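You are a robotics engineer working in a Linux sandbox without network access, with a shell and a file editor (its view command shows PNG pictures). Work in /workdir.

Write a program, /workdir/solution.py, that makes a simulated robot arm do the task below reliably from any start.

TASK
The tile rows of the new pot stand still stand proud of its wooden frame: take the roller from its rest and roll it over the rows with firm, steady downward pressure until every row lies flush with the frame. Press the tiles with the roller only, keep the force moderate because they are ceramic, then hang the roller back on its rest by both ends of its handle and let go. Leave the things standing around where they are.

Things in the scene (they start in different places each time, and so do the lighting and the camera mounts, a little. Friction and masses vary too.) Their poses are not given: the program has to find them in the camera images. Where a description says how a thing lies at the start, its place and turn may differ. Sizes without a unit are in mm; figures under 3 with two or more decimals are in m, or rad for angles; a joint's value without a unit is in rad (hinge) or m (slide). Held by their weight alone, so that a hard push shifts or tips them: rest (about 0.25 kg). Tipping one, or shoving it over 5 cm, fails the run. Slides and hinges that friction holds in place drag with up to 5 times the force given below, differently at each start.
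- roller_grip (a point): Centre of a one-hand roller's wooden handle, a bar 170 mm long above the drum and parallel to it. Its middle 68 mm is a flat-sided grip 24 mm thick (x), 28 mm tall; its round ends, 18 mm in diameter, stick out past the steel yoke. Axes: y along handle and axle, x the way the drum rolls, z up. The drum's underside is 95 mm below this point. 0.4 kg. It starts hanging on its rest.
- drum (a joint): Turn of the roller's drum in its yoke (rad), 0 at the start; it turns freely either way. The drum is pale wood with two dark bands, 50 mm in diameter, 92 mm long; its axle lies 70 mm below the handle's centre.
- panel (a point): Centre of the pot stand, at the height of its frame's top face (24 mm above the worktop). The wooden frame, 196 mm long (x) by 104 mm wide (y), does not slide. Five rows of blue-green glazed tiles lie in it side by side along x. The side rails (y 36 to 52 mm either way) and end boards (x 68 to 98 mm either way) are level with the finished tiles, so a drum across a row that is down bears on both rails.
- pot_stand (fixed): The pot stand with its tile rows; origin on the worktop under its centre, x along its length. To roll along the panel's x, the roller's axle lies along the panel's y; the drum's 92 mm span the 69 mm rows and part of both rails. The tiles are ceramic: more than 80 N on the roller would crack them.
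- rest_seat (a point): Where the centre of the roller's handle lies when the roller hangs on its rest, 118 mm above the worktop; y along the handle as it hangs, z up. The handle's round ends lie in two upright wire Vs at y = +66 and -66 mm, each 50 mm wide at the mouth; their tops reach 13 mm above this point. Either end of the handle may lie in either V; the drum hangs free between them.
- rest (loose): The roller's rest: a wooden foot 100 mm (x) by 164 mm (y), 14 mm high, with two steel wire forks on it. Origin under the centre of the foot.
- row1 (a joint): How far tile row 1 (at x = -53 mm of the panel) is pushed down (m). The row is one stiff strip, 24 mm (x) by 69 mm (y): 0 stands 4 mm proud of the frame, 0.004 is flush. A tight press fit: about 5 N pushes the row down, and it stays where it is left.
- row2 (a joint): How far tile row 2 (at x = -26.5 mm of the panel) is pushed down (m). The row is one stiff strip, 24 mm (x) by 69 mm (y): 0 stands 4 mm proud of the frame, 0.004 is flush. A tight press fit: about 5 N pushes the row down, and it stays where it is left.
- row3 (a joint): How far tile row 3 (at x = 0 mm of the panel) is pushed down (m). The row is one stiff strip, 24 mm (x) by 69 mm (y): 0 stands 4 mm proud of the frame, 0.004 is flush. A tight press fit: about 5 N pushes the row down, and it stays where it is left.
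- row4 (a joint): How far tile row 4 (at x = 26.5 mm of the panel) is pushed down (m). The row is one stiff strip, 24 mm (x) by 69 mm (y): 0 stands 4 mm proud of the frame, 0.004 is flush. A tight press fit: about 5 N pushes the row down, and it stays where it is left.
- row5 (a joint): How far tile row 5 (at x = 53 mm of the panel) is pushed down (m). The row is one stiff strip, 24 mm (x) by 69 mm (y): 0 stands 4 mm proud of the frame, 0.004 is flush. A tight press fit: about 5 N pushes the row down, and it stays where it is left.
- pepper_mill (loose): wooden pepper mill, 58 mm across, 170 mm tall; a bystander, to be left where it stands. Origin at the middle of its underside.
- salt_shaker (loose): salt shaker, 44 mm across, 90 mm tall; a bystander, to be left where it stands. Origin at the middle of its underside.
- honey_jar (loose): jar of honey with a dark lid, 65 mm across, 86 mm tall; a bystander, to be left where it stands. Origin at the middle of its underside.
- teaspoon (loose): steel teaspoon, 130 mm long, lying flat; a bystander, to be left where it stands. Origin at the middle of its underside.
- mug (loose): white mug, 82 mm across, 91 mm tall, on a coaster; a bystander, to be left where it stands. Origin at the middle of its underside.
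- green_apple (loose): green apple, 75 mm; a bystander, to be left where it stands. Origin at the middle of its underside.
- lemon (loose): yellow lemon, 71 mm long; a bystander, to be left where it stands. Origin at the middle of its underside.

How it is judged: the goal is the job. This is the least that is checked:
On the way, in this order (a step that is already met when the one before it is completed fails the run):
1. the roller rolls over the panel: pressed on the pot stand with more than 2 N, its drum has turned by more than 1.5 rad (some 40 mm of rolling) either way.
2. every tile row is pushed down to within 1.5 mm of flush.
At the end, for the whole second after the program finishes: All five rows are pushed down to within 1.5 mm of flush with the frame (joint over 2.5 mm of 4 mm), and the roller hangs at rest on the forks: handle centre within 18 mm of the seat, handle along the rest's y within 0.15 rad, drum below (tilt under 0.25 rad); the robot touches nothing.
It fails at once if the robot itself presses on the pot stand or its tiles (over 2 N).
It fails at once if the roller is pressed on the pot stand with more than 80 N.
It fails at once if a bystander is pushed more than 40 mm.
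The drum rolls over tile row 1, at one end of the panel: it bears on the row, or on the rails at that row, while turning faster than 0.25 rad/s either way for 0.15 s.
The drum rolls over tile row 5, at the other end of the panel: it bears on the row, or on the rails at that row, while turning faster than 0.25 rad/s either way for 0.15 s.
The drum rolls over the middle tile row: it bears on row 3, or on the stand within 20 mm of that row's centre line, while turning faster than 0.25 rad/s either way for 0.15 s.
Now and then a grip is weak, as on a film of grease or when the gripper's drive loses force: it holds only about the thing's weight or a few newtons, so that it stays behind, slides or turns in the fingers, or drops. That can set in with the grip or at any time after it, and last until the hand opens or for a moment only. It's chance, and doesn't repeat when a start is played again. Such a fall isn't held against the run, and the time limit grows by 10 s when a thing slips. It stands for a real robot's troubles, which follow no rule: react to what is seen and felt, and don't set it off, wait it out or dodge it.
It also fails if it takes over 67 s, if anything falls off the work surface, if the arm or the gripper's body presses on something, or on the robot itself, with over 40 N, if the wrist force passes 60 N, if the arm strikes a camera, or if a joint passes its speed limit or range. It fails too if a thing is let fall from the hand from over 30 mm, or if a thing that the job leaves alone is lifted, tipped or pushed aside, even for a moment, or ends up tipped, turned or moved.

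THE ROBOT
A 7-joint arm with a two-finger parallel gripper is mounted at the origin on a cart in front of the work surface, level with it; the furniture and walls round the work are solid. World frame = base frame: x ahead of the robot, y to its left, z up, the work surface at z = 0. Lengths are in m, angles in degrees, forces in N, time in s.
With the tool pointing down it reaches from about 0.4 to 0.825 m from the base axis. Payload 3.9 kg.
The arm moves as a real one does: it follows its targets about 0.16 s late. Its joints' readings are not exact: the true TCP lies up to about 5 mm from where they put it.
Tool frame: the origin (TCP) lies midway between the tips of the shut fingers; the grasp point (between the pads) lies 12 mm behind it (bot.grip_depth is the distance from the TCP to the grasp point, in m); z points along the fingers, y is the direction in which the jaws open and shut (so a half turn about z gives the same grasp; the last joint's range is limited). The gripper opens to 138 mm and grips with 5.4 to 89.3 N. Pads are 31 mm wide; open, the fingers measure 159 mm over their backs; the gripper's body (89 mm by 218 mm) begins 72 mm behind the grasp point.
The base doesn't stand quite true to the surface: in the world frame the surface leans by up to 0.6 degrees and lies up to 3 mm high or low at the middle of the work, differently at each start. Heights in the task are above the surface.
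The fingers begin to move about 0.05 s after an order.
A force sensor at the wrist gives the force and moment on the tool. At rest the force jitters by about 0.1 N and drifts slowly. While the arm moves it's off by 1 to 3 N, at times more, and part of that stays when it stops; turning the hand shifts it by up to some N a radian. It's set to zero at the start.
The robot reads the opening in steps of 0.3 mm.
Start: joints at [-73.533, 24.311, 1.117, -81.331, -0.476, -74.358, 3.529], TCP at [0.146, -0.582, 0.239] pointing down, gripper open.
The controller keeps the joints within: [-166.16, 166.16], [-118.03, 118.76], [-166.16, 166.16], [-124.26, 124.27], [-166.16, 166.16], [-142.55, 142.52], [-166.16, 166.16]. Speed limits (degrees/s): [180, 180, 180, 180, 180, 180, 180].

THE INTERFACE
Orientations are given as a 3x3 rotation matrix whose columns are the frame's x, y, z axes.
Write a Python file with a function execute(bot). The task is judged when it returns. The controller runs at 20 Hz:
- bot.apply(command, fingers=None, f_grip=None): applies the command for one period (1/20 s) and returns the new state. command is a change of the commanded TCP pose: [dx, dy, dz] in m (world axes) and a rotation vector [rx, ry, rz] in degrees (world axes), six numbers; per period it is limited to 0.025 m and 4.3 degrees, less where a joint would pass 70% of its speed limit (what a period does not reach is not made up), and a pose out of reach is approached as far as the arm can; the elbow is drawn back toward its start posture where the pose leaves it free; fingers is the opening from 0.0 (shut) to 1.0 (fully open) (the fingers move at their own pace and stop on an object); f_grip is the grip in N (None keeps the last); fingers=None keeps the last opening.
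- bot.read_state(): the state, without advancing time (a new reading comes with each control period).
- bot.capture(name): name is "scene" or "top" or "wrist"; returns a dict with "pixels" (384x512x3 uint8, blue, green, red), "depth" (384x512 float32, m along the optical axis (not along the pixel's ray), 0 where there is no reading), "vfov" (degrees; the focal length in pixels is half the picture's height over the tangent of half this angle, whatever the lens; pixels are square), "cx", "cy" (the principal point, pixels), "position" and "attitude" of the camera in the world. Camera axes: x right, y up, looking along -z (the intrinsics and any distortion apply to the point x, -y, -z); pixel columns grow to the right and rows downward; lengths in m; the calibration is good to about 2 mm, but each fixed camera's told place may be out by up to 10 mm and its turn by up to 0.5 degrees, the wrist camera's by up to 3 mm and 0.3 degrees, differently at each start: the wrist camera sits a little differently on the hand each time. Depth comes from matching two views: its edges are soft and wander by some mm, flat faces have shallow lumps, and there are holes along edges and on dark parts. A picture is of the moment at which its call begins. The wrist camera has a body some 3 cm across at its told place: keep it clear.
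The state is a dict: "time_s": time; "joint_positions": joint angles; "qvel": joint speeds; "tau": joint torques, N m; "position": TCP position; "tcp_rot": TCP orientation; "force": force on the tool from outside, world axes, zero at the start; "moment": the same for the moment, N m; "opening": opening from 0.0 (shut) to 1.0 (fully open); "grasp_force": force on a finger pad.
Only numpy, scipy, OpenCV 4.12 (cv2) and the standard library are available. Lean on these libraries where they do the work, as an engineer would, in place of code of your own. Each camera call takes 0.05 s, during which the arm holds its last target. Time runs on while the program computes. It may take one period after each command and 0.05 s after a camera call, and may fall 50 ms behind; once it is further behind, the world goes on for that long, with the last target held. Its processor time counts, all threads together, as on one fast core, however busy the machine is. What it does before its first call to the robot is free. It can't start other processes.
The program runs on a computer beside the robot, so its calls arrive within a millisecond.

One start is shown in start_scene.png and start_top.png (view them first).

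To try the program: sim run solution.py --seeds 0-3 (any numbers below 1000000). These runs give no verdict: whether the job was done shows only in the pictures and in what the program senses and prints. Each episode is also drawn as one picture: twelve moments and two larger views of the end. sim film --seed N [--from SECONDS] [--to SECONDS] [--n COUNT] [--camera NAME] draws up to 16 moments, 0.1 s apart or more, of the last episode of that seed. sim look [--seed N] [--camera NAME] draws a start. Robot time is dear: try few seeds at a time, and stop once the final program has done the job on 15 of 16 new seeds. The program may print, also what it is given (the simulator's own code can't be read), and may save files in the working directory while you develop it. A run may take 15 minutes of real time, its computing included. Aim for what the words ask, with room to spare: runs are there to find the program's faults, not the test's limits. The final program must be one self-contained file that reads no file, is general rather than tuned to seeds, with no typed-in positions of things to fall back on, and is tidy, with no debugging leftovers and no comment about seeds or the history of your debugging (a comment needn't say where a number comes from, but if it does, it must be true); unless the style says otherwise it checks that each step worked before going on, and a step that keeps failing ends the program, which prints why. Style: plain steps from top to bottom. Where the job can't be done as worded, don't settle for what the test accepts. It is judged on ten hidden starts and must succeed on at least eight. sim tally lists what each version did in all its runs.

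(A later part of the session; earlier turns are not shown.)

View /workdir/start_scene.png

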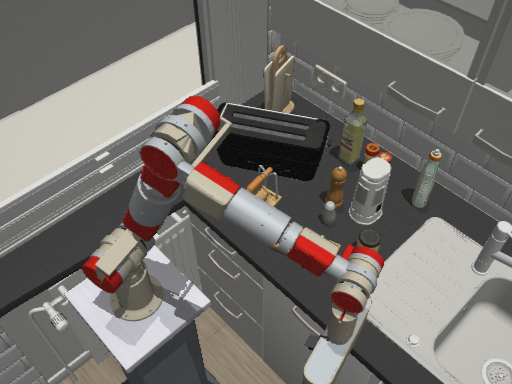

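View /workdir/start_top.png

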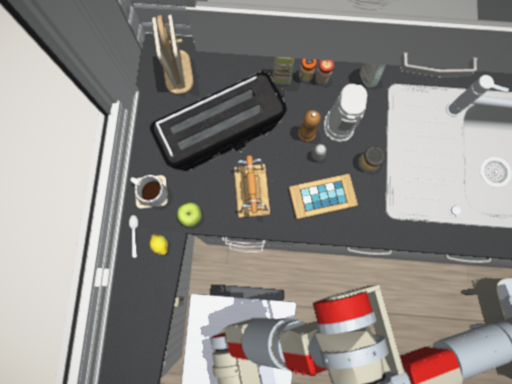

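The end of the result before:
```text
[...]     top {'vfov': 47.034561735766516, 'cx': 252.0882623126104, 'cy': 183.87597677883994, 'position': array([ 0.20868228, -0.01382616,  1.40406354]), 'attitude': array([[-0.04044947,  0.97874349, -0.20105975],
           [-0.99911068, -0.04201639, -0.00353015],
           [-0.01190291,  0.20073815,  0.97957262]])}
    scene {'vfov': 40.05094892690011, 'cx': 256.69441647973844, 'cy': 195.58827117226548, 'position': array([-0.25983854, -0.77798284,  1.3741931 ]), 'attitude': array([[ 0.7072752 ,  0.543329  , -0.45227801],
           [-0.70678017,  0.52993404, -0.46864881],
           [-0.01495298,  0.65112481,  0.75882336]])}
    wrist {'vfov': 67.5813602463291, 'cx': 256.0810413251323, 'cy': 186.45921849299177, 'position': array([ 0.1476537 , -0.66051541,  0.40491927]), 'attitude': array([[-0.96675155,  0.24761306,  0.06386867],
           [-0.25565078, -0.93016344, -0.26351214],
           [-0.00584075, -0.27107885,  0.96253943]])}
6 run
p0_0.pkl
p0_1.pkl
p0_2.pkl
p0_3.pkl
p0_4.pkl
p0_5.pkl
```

```bash
cd /workdir; cat > lib.py <<'E'
import numpy as np, cv2, pickle
def cloud(c):
    d=c['depth']; h,w=d.shape; f=h/2/np.tan(np.radians(c['vfov'])/2)
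    u,v=np.meshgrid(np.arange(w),np.arange(h))
    p=np.stack([(u-c['cx'])/f*d,-(v-c['cy'])/f*d,-d],-1)
    return p@c['attitude'].T+c['position']
def zimg(c,lo=-0.02,hi=0.2):
    P=cloud(c); z=np.clip((P[...,2]-lo)/(hi-lo),0,1)
    im=cv2.applyColorMap((z*255).astype(np.uint8),cv2.COLORMAP_TURBO); im[c['depth']==0]=0
    return im
E
python3 -c "
from lib import *
rows=[]
for k in (0,1,5):
    o=pickle.load(open(f'd/p0_{k}.pkl','rb')); c=o['top']
    a=np.hstack([c['pixels'][40:260,110:420],zimg(c)[40:260,110:420]])
    rows.append(cv2.resize(a,None,fx=2.4,fy=2.4,interpolation=cv2.INTER_NEAREST))
    s=o['state'];w=o['wrist']; print(s['tcp_rot'].T@(w['position']-s['position']), (s['tcp_rot'].T@w['attitude']).round(3))
cv2.imwrite('m.png',np.vstack(rows))
c=o['top'];P=cloud(c)
for u,v in [(250,190),(308,193),(288,132),(318,140),(335,95),(333,110),(363,130),(220,110),(187,225),(400,40),(300,225),(450,55)]: print(u,v,P[v,u].round(3))
"
```

View /workdir/m.png

```text
[ 0.07634918  0.02410332 -0.17809889] [[ 0.001  0.967  0.254]
 [ 1.    -0.001  0.   ]
 [ 0.     0.254 -0.967]]
[ 0.07632317  0.0246312  -0.17657441] [[ 0.     0.967  0.256]
 [ 1.    -0.     0.001]
 [ 0.001  0.256 -0.967]]
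[ 0.07626419  0.02446254 -0.17657658] [[ 0.     0.966  0.257]
 [ 1.    -0.001  0.001]
 [ 0.001  0.257 -0.966]]
250 190 [ 0.472 -0.001  0.027]
308 193 [ 0.436 -0.172  0.127]
288 132 [ 0.625 -0.124  0.132]
318 140 [ 0.612 -0.22   0.079]
335 95 [ 0.703 -0.258  0.213]
333 110 [ 0.677 -0.258  0.162]
363 130 [ 0.64  -0.365  0.073]
220 110 [ 0.209 -0.014  1.404]
187 225 [0.365 0.195 0.059]
400 40 [ 0.666 -0.325  0.575]
300 225 [ 0.358 -0.157 -0.008]
450 55 [ 0.209 -0.014  1.404]
```

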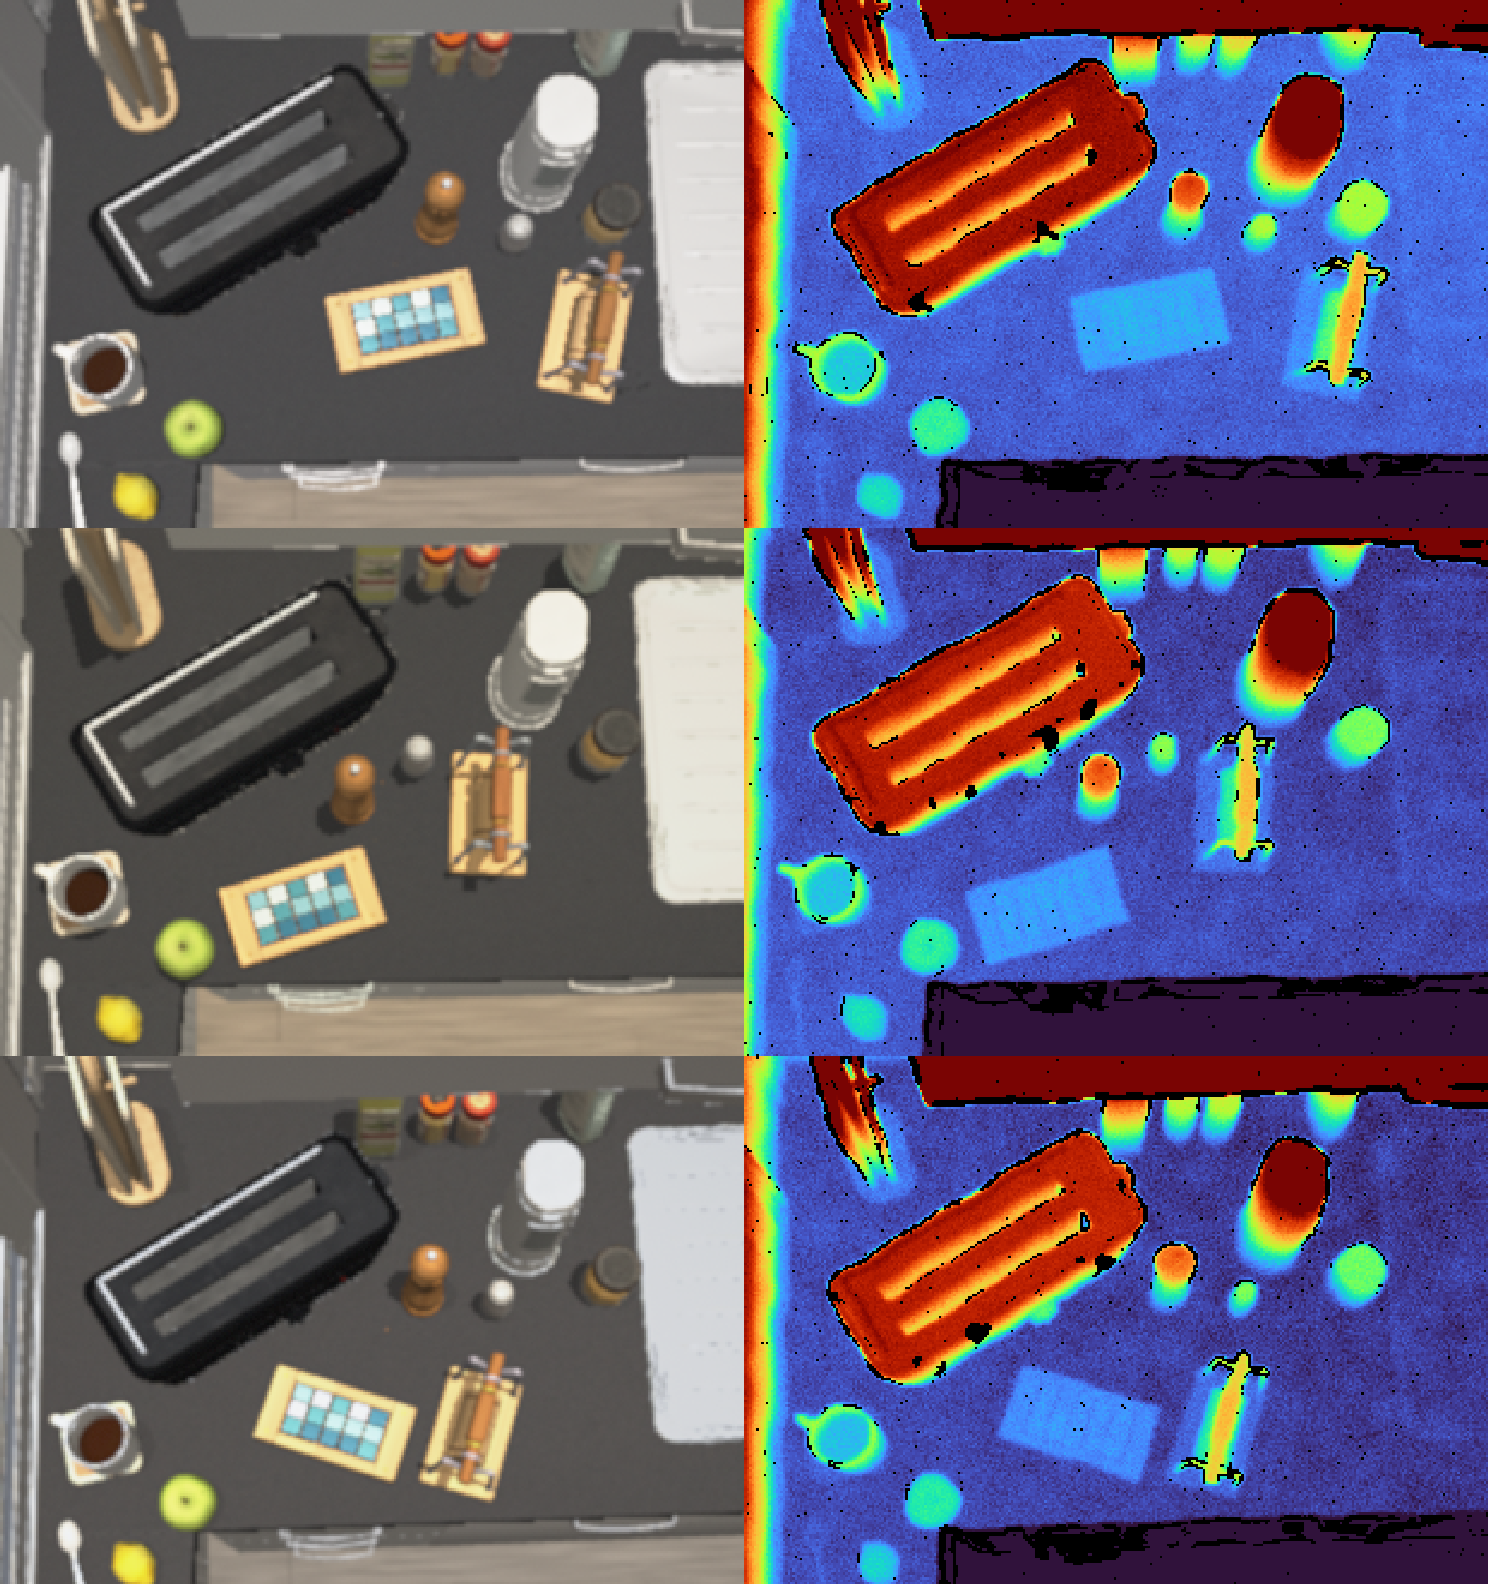

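```bash
cd /workdir; python3 -c "
from lib import *
o=pickle.load(open('d/p0_0.pkl','rb'))
P=np.vstack([cloud(o[n])[o[n]['depth']>0] for n in ('top','scene')])
C=np.vstack([o[n]['pixels'][o[n]['depth']>0] for n in ('top','scene')])
S=700
im=np.full((800,1600,3),(90,40,40),np.uint8)
m=(abs(P[:,1]+0.1)<0.4)&(P[:,0]>-0.1)&(P[:,0]<1.0)&(P[:,2]>-0.05)&(P[:,2]<1.05)
im[(760-P[m,2]*S).astype(int),((P[m,0]+0.1)*S).astype(int)]=C[m]
for g in np.arange(0,1.01,.1):
    cv2.line(im,(int((g+.1)*S),0),(int((g+.1)*S),800),(0,120,0)); cv2.line(im,(0,int(760-g*S)),(800,int(760-g*S)),(0,120,0))
m=(abs(P[:,1]+0.2)<0.56)&(P[:,0]>-0.1)&(P[:,0]<1.0)&(P[:,2]>-0.05)&(P[:,2]<.45)
Q=P[m];Q=Q[np.argsort(Q[:,2])]
col=cv2.applyColorMap((np.clip(Q[:,2]/.35,0,1)*255).astype(np.uint8)[:,None],cv2.COLORMAP_TURBO)[:,0]
for a in (0,1):
  for b in (0,1): im[(710-Q[:,0]*S).astype(int)+a,(1060-Q[:,1]*S).astype(int)+b]=col
for g in np.arange(-.7,1.01,.1):
    cv2.line(im,(800,int(710-g*S)),(1600,int(710-g*S)),(255,255,255))
    if g<.35: cv2.line(im,(int(1060-g*S),0),(int(1060-g*S),800),(255,255,255))
cv2.imwrite('m.png',im)
"
```

View /workdir/m.png

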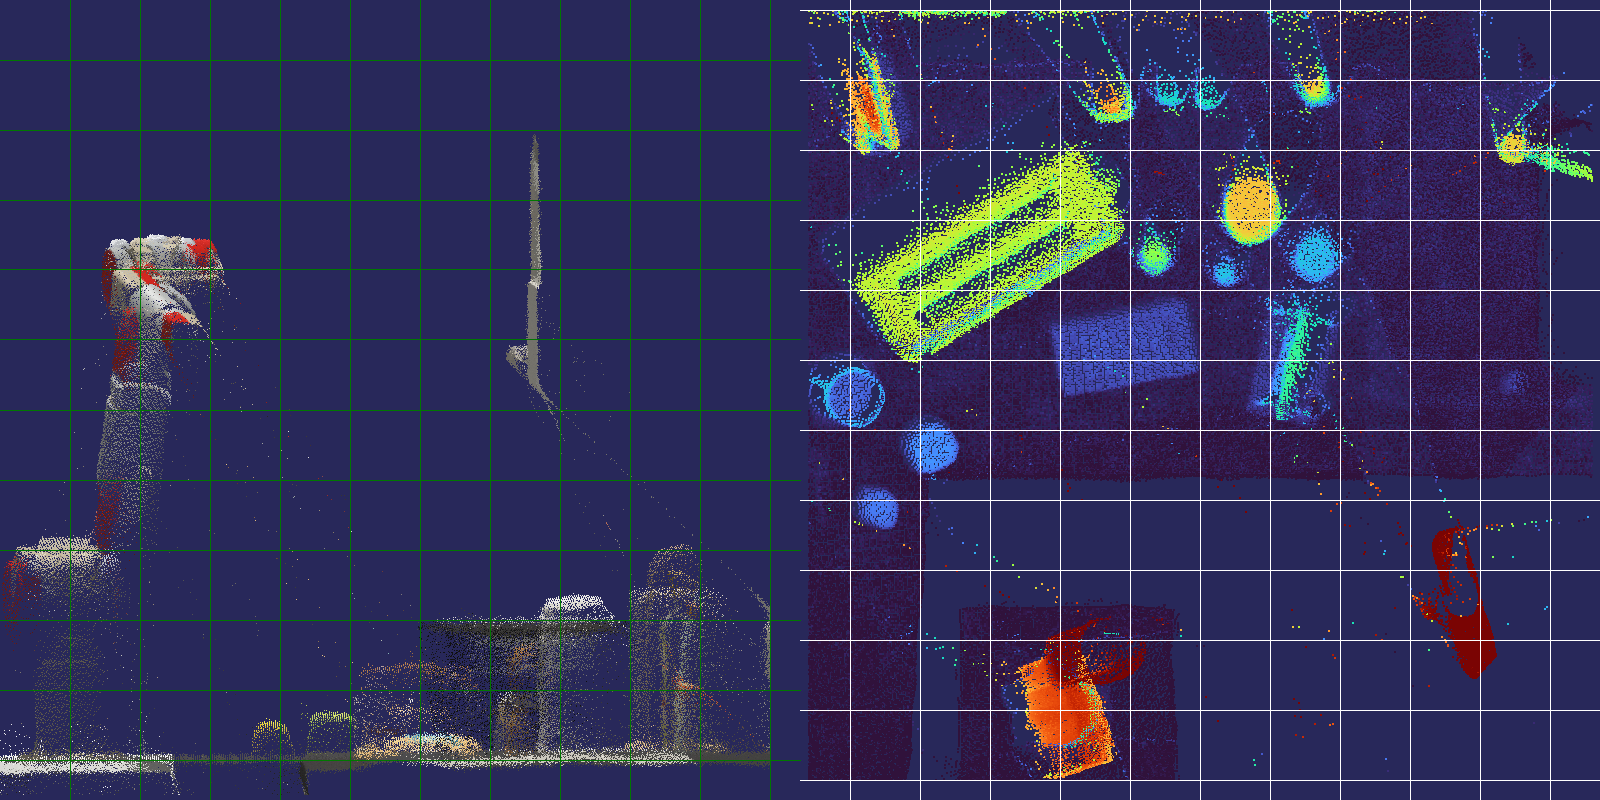

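```bash
cd /workdir; cat > probe1.py <<'E'
import numpy as np, pickle, os, cv2
from scipy.spatial.transform import Rotation as Rot
def cloud(c):
    d=c['depth']; h,w=d.shape; f=h/2/np.tan(np.radians(c['vfov'])/2)
    u,v=np.meshgrid(np.arange(w),np.arange(h))
    p=np.stack([(u-c['cx'])/f*d,-(v-c['cy'])/f*d,-d],-1)
    return p@c['attitude'].T+c['position']
def down(yaw):
    c,s=np.cos(yaw),np.sin(yaw)
    return np.array([[c,s,0],[s,-c,0],[0,0,-1.]])
def execute(bot):
    log=[];out={}
    top=bot.capture('top');out['top']=top
    P=cloud(top);hsv=cv2.cvtColor(top['pixels'],cv2.COLOR_BGR2HSV)
    ok=(top['depth']>0)&(P[...,0]>.35)&(P[...,0]<.7)&(abs(P[...,1])<.5)
    t=ok&(hsv[...,0]>80)&(hsv[...,0]<105)&(hsv[...,1]>70)&(hsv[...,2]>90)&(P[...,2]<.05)
    pan=np.median(P[t],0)
    m=ok&(P[...,2]>.105)&(P[...,2]<.15)&(hsv[...,0]<20)&(hsv[...,1]>100)
    n,l=cv2.connectedComponents(m.astype(np.uint8))
    best=max((P[l==i] for i in range(1,n)),key=lambda q:np.ptp(q[:,0]))
    h=best.mean(0);ax=np.linalg.svd(best[:,:2]-h[:2],full_matrices=False)[2][0];ax*=np.sign(ax[0]);yaw=np.arctan2(ax[1],ax[0])
    print(pan,h,np.degrees(yaw))
    s=bot.read_state();cmd=[s['position'].copy(),s['tcp_rot'].copy()]
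    def step(p,R,**k):
        s=bot.apply(np.r_[p-cmd[0],Rot.from_matrix(R@cmd[1].T).as_rotvec(degrees=True)],**k);cmd[:]=p,R
        log.append((p,R,s));return s
    def move(p,R,T,hold=0,**k):
        p0,R0=cmd;rv=Rot.from_matrix(R@R0.T).as_rotvec();N=int(T*20)
        for i in range(1,N+1):
            a=i/N;a=a*a*(3-2*a);s=step(p0+a*(p-p0),Rot.from_rotvec(a*rv).as_matrix()@R0,**k)
        for i in range(hold):s=step(p,R)
        print(round(s['time_s'],2),(s['position']-p).round(4),Rot.from_matrix(s['tcp_rot']@R.T).as_rotvec(degrees=True).round(2),s['joint_positions'].round(0),s['force'].round(1))
    move(np.array([.42,-.38,.27]),down(-.6),1.5)
    move(np.array([pan[0]-.04,pan[1],.22]),down(0),1.5,14)
    out['pan']=bot.capture('wrist');out['s1']=bot.capture('scene')
    move(np.array([h[0]-.04,h[1],.24]),down(yaw),1.5,14)
    out['h1']=bot.capture('wrist');out['s2']=bot.capture('scene')
    move(np.array([h[0],h[1],.17]),down(yaw),1,14,fingers=.6)
    out['h2']=bot.capture('wrist');out['s3']=bot.capture('scene');out['t3']=bot.capture('top')
    out['log']=log
    k=len(os.listdir('/workdir/d'))
    pickle.dump(out,open(f'/workdir/d/p1_{k}.pkl','wb'))
E
sim run probe1.py --seeds 0,5; ls d
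```

```text
seed 0: ran (9.3 s)
  peaks (forces smoothed over 0.04 s; joint_speed as a share of its limit): {'wrist_N': 3.53, 'joint_speed': 0.15}
  printed:
    [ 0.46021913 -0.16657008  0.03196438] [0.4616647  0.02182595 0.13133146] 6.527450456383005
    1.55 [-0.0125 -0.0032  0.0077] [-0.54 -0.42 -0.9 ] [-49.  17.  12. -86.  -4. -76.  -1.] [-2.1  0.1 -1.4]
    3.75 [-0.0086 -0.0029  0.0085] [-0.37 -0.66 -0.19] [ -27.    6.    9. -107.   -1.  -66.  -16.] [-4.4 -2.2 -2.3]
    6.05 [-0.0063 -0.0037  0.0095] [-0.26 -0.85 -0.27] [  -1.    2.    9. -108.   -1.  -69.    2.] [-4.3 -2.8 -1.9]
    7.85 [-0.008  -0.0042  0.0079] [-0.35 -0.63 -0.18] [   4.   11.    3. -109.   -1.  -59.    1.] [-4.  -2.7 -1.9]
seed 5: ran (9.38 s, 0.08 s of it while the program computed)
  peaks (forces smoothed over 0.04 s; joint_speed as a share of its limit): {'wrist_N': 3.56, 'joint_speed': 0.21}
  printed:
    [0.45812085 0.00137569 0.02227064] [ 0.4496027  -0.1804608   0.12161992] -17.724173302145633
    1.63 [-0.0127 -0.0042  0.0076] [-0.52 -0.6  -1.52] [-49.  17.  12. -86.  -4. -76.  -1.] [ 0.1  0.5 -1.4]
    3.83 [-0.0087 -0.005   0.0078] [-0.33 -0.71 -0.73] [  -9.    2.   15. -112.   -1.  -65.    6.] [-0.8 -2.1 -1.6]
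    6.13 [-0.0052 -0.0027  0.0094] [-0.52 -0.85 -0.47] [ -17.    7.   -3. -103.    0.  -69.   -2.] [-0.8 -1.2 -1.4]
    7.93 [-0.0054 -0.0035  0.0091] [-0.52 -0.83 -0.62] [ -16.   14.   -3. -105.    1.  -60.   -1.] [-0.8 -1.4 -1.6]
seed 0 drawn, picture: /workdir/pics/film_8_0.png
seed 5 drawn, picture: /workdir/pics/film_8_5.png
2 run
p0_0.pkl
p0_1.pkl
p0_2.pkl
p0_3.pkl
p0_4.pkl
p0_5.pkl
p1_6.pkl
p1_7.pkl
```

```bash
cd /workdir; python3 -c "
from lib import *
o=pickle.load(open('d/p1_6.pkl','rb'));o2=pickle.load(open('d/p1_7.pkl','rb'))
cv2.imwrite('m.png',np.vstack([np.hstack([o[k]['pixels'] for k in ('pan','h1','h2')]),np.hstack([zimg(o[k],-.01,.15) for k in ('pan','h1','h2')]),np.hstack([o2[k]['pixels'] for k in ('pan','h1','h2')]),np.hstack([o2[k]['pixels'] for k in ('s2','s3','t3')])]))
from scipy.spatial.transform import Rotation as Rot
for p,R,s in o['log'][::3]: print(round(s['time_s'],2),p.round(4),((s['position']-p)*1000).round(1),Rot.from_matrix(s['tcp_rot']@R.T).as_rotvec(degrees=True).round(2),s['force'].round(1),s['moment'].round(2),round(s['opening'],3))
"
```

View /workdir/m.png

```text
0.1 [ 0.1528 -0.5775  0.2295] [-0.8  0.1 -1.2] [ 0.16  0.02 -0.12] [ 0.2  0.1 -4.1] [ 0.01 -0.04 -0.  ] 0.999
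0.25 [ 0.1649 -0.5686  0.2313] [-12.8  -9.   -2.8] [ 0.16  0.04 -1.87] [ 0.2 -0.3 -3.8] [-0.01 -0.02 -0.  ] 0.999
0.4 [ 0.1889 -0.5509  0.235 ] [-37.5 -22.4   1.5] [-0.47  0.45 -4.73] [-1.5 -0.5 -1.5] [-0.02  0.07 -0.  ] 0.999
0.55 [ 0.2214 -0.5268  0.2399] [-42.3 -27.6   3. ] [-0.5   0.23 -5.61] [-1.4 -0.1 -2.8] [-0.04  0.08  0.01] 0.999
0.7 [ 0.2593 -0.4988  0.2456] [-35.4 -30.    2.8] [-0.67 -0.34 -5.27] [-1.1 -0.9 -1.8] [-0.07 -0.02 -0.  ] 0.999
0.85 [ 0.2993 -0.4692  0.2517] [-35.8 -30.5   2.9] [-0.7  -0.47 -5.4 ] [-1.3 -1.4 -1.7] [-0.04  0.07 -0.  ] 0.999
1.0 [ 0.3383 -0.4404  0.2576] [-37.2 -29.6   3.2] [-0.62 -0.49 -5.45] [-1.5 -0.2 -2.5] [-0.01  0.07  0.01] 0.999
1.15 [ 0.373  -0.4148  0.2629] [-33.1 -23.9   3.8] [-0.42 -0.47 -4.67] [-0.3  0.3 -1.3] [ 0.06 -0.05  0.01] 0.999
1.3 [ 0.4001 -0.3947  0.267 ] [-28.8 -16.    1.8] [-0.21 -0.25 -3.55] [-2.7 -0.4 -1.8] [0.02 0.03 0.02] 0.999
1.45 [ 0.4166 -0.3825  0.2695] [-20.2  -6.5   3.4] [-0.14 -0.17 -1.95] [-1.5 -0.2 -2. ] [ 0.08 -0.03  0.02] 0.999
1.6 [ 0.42   -0.3793  0.2698] [-9.2 -2.5  9.7] [-0.71 -0.51 -0.54] [-2.3  0.1 -1.5] [0.02 0.05 0.02] 0.999
1.75 [ 0.42   -0.3696  0.2676] [-4.4 -9.4 12.8] [-0.84 -0.59 -1.19] [-2.2 -0.3 -2.6] [0.02 0.07 0.01] 0.999
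1.9 [ 0.42   -0.3506  0.2631] [ -3.1 -26.9  13.9] [-1.11 -0.88 -3.17] [ 0.7 -3.3 -3. ] [-0.24 -0.21  0.01] 0.999
2.05 [ 0.4201 -0.3247  0.257 ] [-12.7 -38.5  14.4] [-0.93 -0.27 -5.45] [-3.9 -3.7 -1.7] [-0.26  0.24 -0.01] 0.999
2.2 [ 0.4201 -0.2945  0.25  ] [-10.3 -38.9  16. ] [-0.72 -0.28 -5.9 ] [-3.7 -1.4 -1.6] [-0.03  0.07  0.02] 0.999
2.35 [ 0.4201 -0.2626  0.2425] [ -8.9 -39.7  16.9] [-0.67 -0.36 -6.07] [-3.2 -1.4 -2.2] [-0.03  0.1   0.03] 0.999
2.5 [ 0.4202 -0.2316  0.2352] [ -8.5 -38.7  17. ] [-0.61 -0.4  -5.94] [-4.1 -1.5 -2.1] [-0.02  0.12  0.02] 0.999
2.65 [ 0.4202 -0.204   0.2288] [ -7.6 -34.8  16.5] [-0.54 -0.48 -5.32] [-3.5 -1.7 -1.9] [-0.02  0.12  0.02] 0.999
2.8 [ 0.4202 -0.1824  0.2237] [ -6.  -27.3  15.1] [-0.46 -0.63 -4.07] [-3.5 -1.9 -2.7] [-0.02  0.14  0.01] 0.999
2.95 [ 0.4202 -0.1693  0.2206] [ -5.3 -17.6  13. ] [-0.41 -0.74 -2.47] [-4.1 -2.1 -1.5] [-0.05  0.18  0.03] 0.999
3.1 [ 0.4202 -0.1666  0.22  ] [-4.5 -6.1 10.5] [-0.35 -0.81 -0.65] [-3.5 -0.7 -1.9] [0.05 0.1  0.03] 0.999
3.25 [ 0.4202 -0.1666  0.22  ] [-5.3 -3.6  9.5] [-0.39 -0.81 -0.17] [-4.1 -2.6 -1.9] [-0.05  0.15  0.03] 0.999
3.4 [ 0.4202 -0.1666  0.22  ] [-6.3 -3.6  9.5] [-0.42 -0.82 -0.18] [-4.3 -2.6 -1.8] [-0.07  0.14  0.04] 0.999
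3.55 [ 0.4202 -0.1666  0.22  ] [-7.3 -3.4  9.5] [-0.42 -0.8  -0.2 ] [-4.2 -2.5 -1.7] [-0.07  0.15  0.03] 0.999
3.7 [ 0.4202 -0.1666  0.22  ] [-8.2 -3.1  9.1] [-0.41 -0.74 -0.19] [-4.2 -2.4 -1.7] [-0.06  0.14  0.04] 0.999
3.95 [ 0.4202 -0.1642  0.2203] [-7.3 -5.7  8.3] [-0.37 -0.71 -0.28] [-4.3 -2.4 -1.9] [-0.06  0.14  0.03] 0.999
4.1 [ 0.4203 -0.1526  0.2215] [ -6.7 -15.3   7.3] [-0.36 -0.73 -0.66] [-4.4 -2.6 -2. ] [-0.08  0.15  0.03] 0.999
4.25 [ 0.4205 -0.1335  0.2235] [ -5.4 -28.7   6.8] [-0.41 -0.91 -1.63] [-4.1 -3.2 -2.3] [-0.1   0.16  0.02] 0.999
4.4 [ 0.4207 -0.1092  0.2261] [ -4.9 -34.7   7.5] [-0.46 -1.12 -1.94] [-4.6 -2.3 -2.1] [-0.07  0.14  0.04] 0.999
4.55 [ 0.4209 -0.0818  0.229 ] [ -5.5 -33.9   6.9] [-0.36 -0.92 -1.55] [-3.6 -1.8 -2.4] [-0.07  0.14  0.03] 0.999
4.7 [ 0.4211 -0.0536  0.232 ] [ -5.1 -33.8   7. ] [-0.34 -0.95 -1.42] [-4.5 -3.1 -1.6] [-0.06  0.15  0.03] 0.999
4.85 [ 0.4213 -0.027   0.2348] [ -5.  -32.3   7.2] [-0.32 -0.97 -1.34] [-4.1 -3.3 -2.2] [-0.07  0.15  0.04] 0.999
5.0 [ 0.4215 -0.0042  0.2372] [ -4.8 -27.2   7.6] [-0.29 -0.98 -0.99] [-3.9 -3.1 -1.8] [-0.07  0.16  0.02] 0.999
5.15 [0.4216 0.0127 0.239 ] [ -4.7 -16.7   7.9] [-0.26 -0.95 -0.12] [-5.4 -3.1 -2.5] [-0.07  0.14  0.04] 0.999
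5.3 [0.4217 0.0212 0.2399] [-5.8 -9.7  7.6] [-0.22 -0.84  0.09] [-3.8 -3.6 -2.4] [-0.15  0.13  0.03] 0.999
5.45 [0.4217 0.0218 0.24  ] [-7.6 -1.9  7.5] [-0.22 -0.65  0.35] [-4.2 -2.  -1.7] [0.01 0.12 0.04] 0.999
5.6 [0.4217 0.0218 0.24  ] [-9.  -2.8  7.8] [-0.27 -0.59 -0.  ] [-4.9 -3.  -2.3] [-0.07  0.18  0.04] 0.999
5.75 [0.4217 0.0218 0.24  ] [-7.5 -3.4  9.8] [-0.27 -0.88 -0.17] [-4.4 -3.  -1.6] [-0.09  0.17  0.04] 0.999
5.9 [0.4217 0.0218 0.24  ] [-6.7 -3.7  9.8] [-0.26 -0.89 -0.24] [-4.3 -2.9 -1.8] [-0.08  0.15  0.04] 0.999
6.05 [0.4217 0.0218 0.24  ] [-6.3 -3.7  9.5] [-0.26 -0.85 -0.27] [-4.3 -2.8 -1.9] [-0.07  0.14  0.04] 0.999
6.3 [0.4241 0.0218 0.2357] [-8.6 -3.8 13.1] [-0.3  -0.77 -0.23] [-4.6 -2.8 -1.6] [-0.07  0.15  0.05] 0.877
6.45 [0.4303 0.0218 0.2249] [-11.1  -3.8  19.8] [-0.29 -0.89 -0.21] [-4.8 -2.5 -1.6] [-0.07  0.18  0.04] 0.632
6.6 [0.4387 0.0218 0.2102] [-10.9  -3.4  25.7] [-0.25 -1.17 -0.19] [-4.8 -3.1 -1.6] [-0.09  0.17  0.04] 0.602
6.75 [0.4476 0.0218 0.1946] [-11.7  -3.4  26.7] [-0.24 -1.17 -0.16] [-4.3 -2.8 -1.7] [-0.08  0.14  0.04] 0.6
6.9 [0.4554 0.0218 0.1809] [-12.6  -3.6  24.1] [-0.27 -0.95 -0.16] [-4.7 -2.8 -0.8] [-0.08  0.14  0.03] 0.6
7.05 [0.4605 0.0218 0.172 ] [-10.9  -3.7  19.2] [-0.28 -0.87 -0.18] [-4.2 -3.1 -1.8] [-0.07  0.14  0.05] 0.6
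7.2 [0.4617 0.0218 0.17  ] [-7.5 -3.7 12.4] [-0.29 -0.84 -0.24] [-4.1 -2.5 -2.3] [-0.06  0.12  0.04] 0.6
7.35 [0.4617 0.0218 0.17  ] [-6.2 -4.1  9.7] [-0.35 -0.83 -0.2 ] [-4.  -2.7 -1.8] [-0.07  0.15  0.03] 0.6
7.5 [0.4617 0.0218 0.17  ] [-6.5 -4.7  9. ] [-0.44 -0.8  -0.13] [-4.2 -2.9 -1.8] [-0.08  0.14  0.04] 0.6
7.65 [0.4617 0.0218 0.17  ] [-7.1 -4.4  8.5] [-0.39 -0.73 -0.16] [-4.1 -2.8 -1.8] [-0.08  0.13  0.04] 0.6
7.8 [0.4617 0.0218 0.17  ] [-7.7 -4.3  8. ] [-0.36 -0.66 -0.18] [-3.9 -2.4 -1.9] [-0.07  0.13  0.03] 0.6
```

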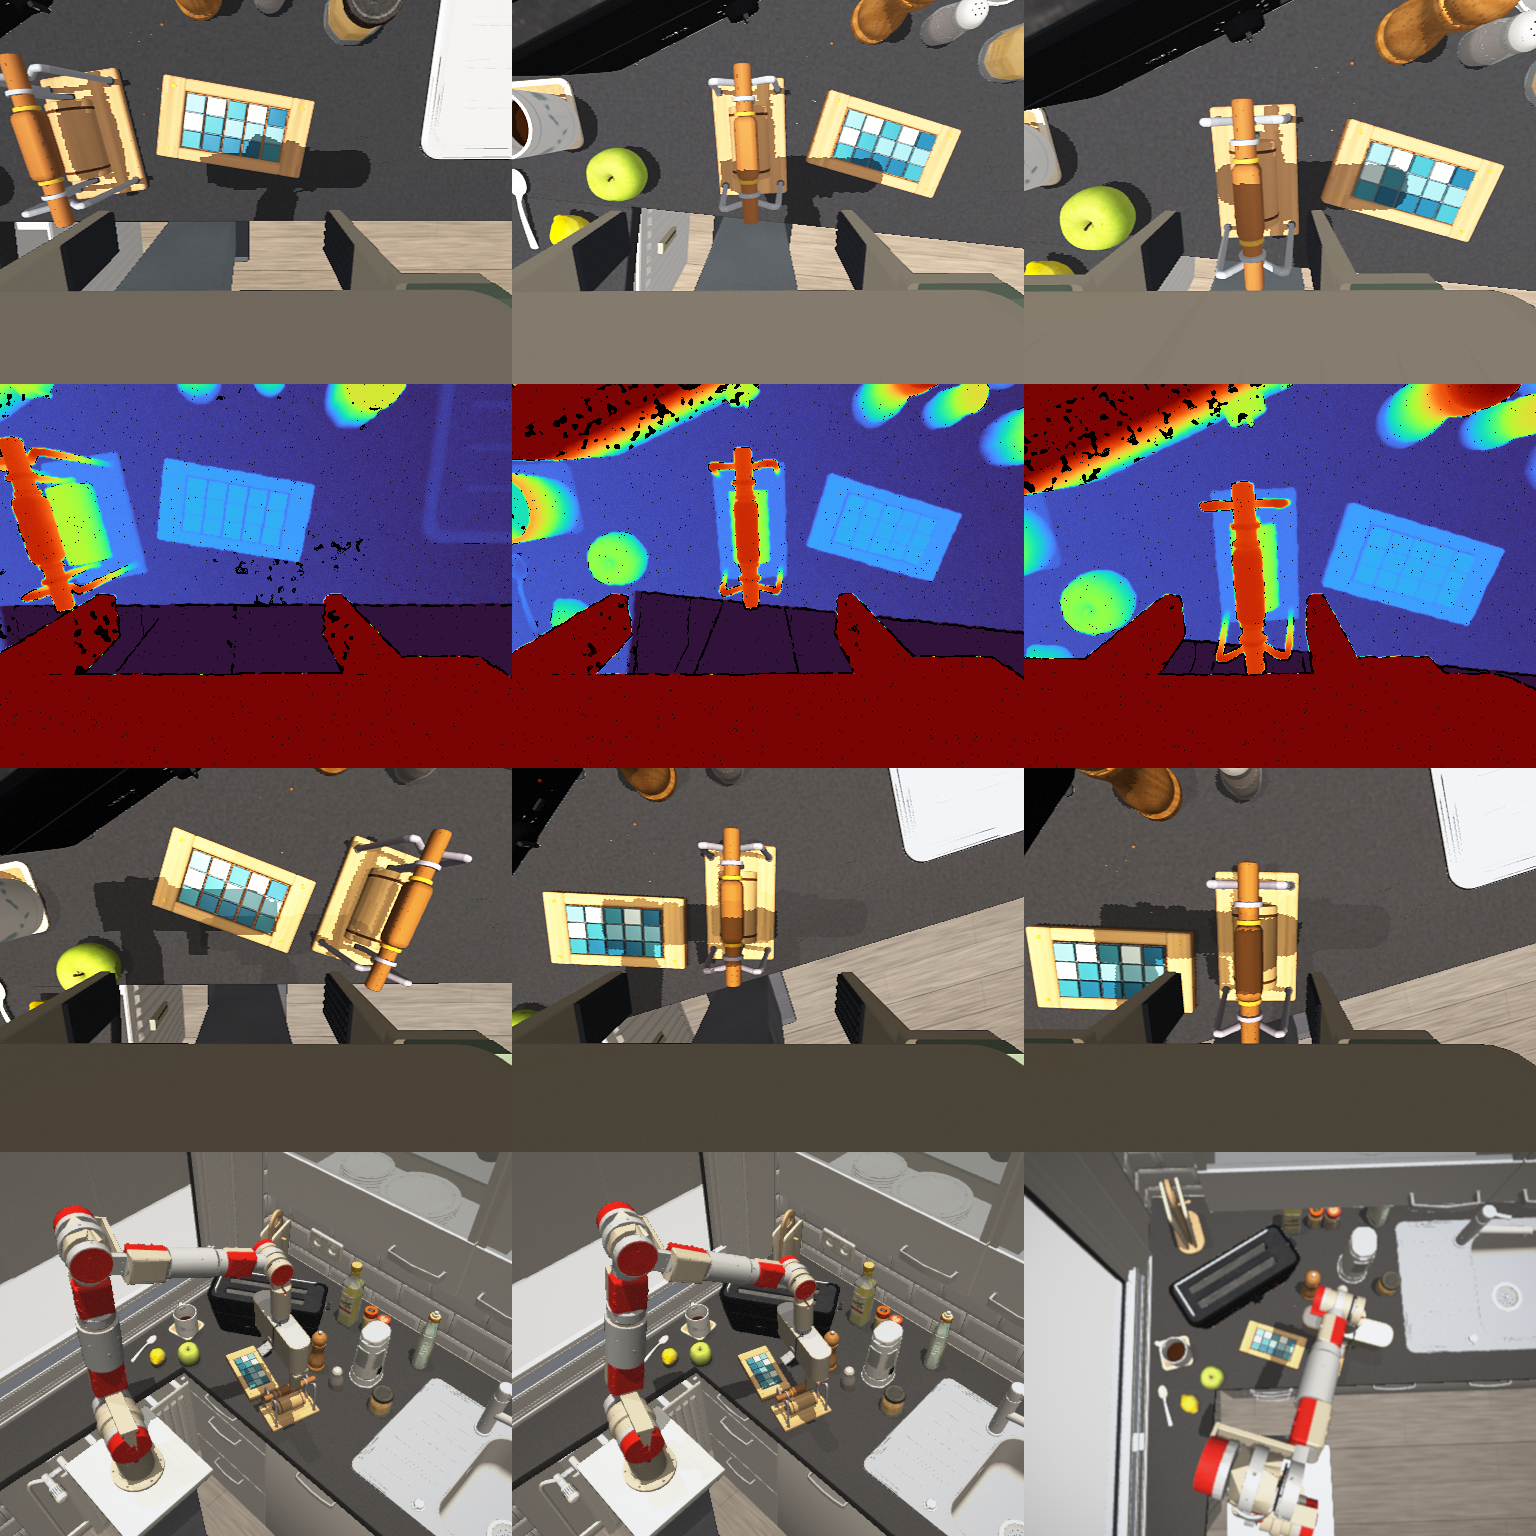

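```bash
cd /workdir; python3 -c "
from lib import *
o=pickle.load(open('d/p1_6.pkl','rb'));o2=pickle.load(open('d/p1_7.pkl','rb'))
crops=[o['pan']['pixels'][40:240,0:170],o2['pan']['pixels'][40:240,310:480],o['h2']['pixels'][90:290,150:320]]
a=np.hstack([cv2.resize(c,None,fx=3,fy=3,interpolation=cv2.INTER_CUBIC) for c in crops])
hsv=cv2.cvtColor(np.hstack([cv2.resize(c,None,fx=3,fy=3,interpolation=cv2.INTER_NEAREST) for c in crops]),cv2.COLOR_BGR2HSV)
H=cv2.applyColorMap(np.clip(hsv[...,0].astype(int)*8,0,255).astype(np.uint8),cv2.COLORMAP_TURBO);S=cv2.applyColorMap(hsv[...,1],cv2.COLORMAP_TURBO)
cv2.imwrite('m.png',np.vstack([a,H,S]))
# orthographic
ims=[]
for oo,yaw in ((o,6.5),(o2,-17.7)):
  Ps=[];Cs=[]
  for k in ('pan','h1','h2'):
    c=oo[k];P=cloud(c);m=(c['depth']>0)&(P[...,2]<.16);Ps.append(P[m]);Cs.append(c['pixels'][m])
  P=np.vstack(Ps);C=np.vstack(Cs)
  ctr=np.array([.46,.022,0]) if yaw>0 else np.array([.45,-.18,0])
  t=np.radians(yaw);R=np.array([[np.cos(t),-np.sin(t),0],[np.sin(t),np.cos(t),0],[0,0,1]])
  Q=(P-ctr)@R;m=(abs(Q[:,0])<.115)&(abs(Q[:,1])<.075)&(Q[:,2]>-.015);Q=Q[m];C=C[m]
  im=np.full((560,1500,3),(90,40,40),np.uint8)
  for g in range(-100,101,20):
    cv2.line(im,(360+g*3,0),(360+g*3,560),(0,110,0));cv2.line(im,(1100+g*3,0),(1100+g*3,560),(0,110,0))
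  for g in range(0,161,20): cv2.line(im,(0,500-3*g),(1500,500-3*g),(0,110,0))
  for a in (0,1):
    im[(500-Q[:,2]*3000).astype(int)+a,(360+Q[:,0]*3000).astype(int)]=C
    im[(500-Q[:,2]*3000).astype(int)+a,(1100+Q[:,1]*3000).astype(int)]=C
  ims.append(im)
cv2.imwrite('m2.png',np.vstack(ims))
"
```

View /workdir/m.png

View /workdir/m2.png

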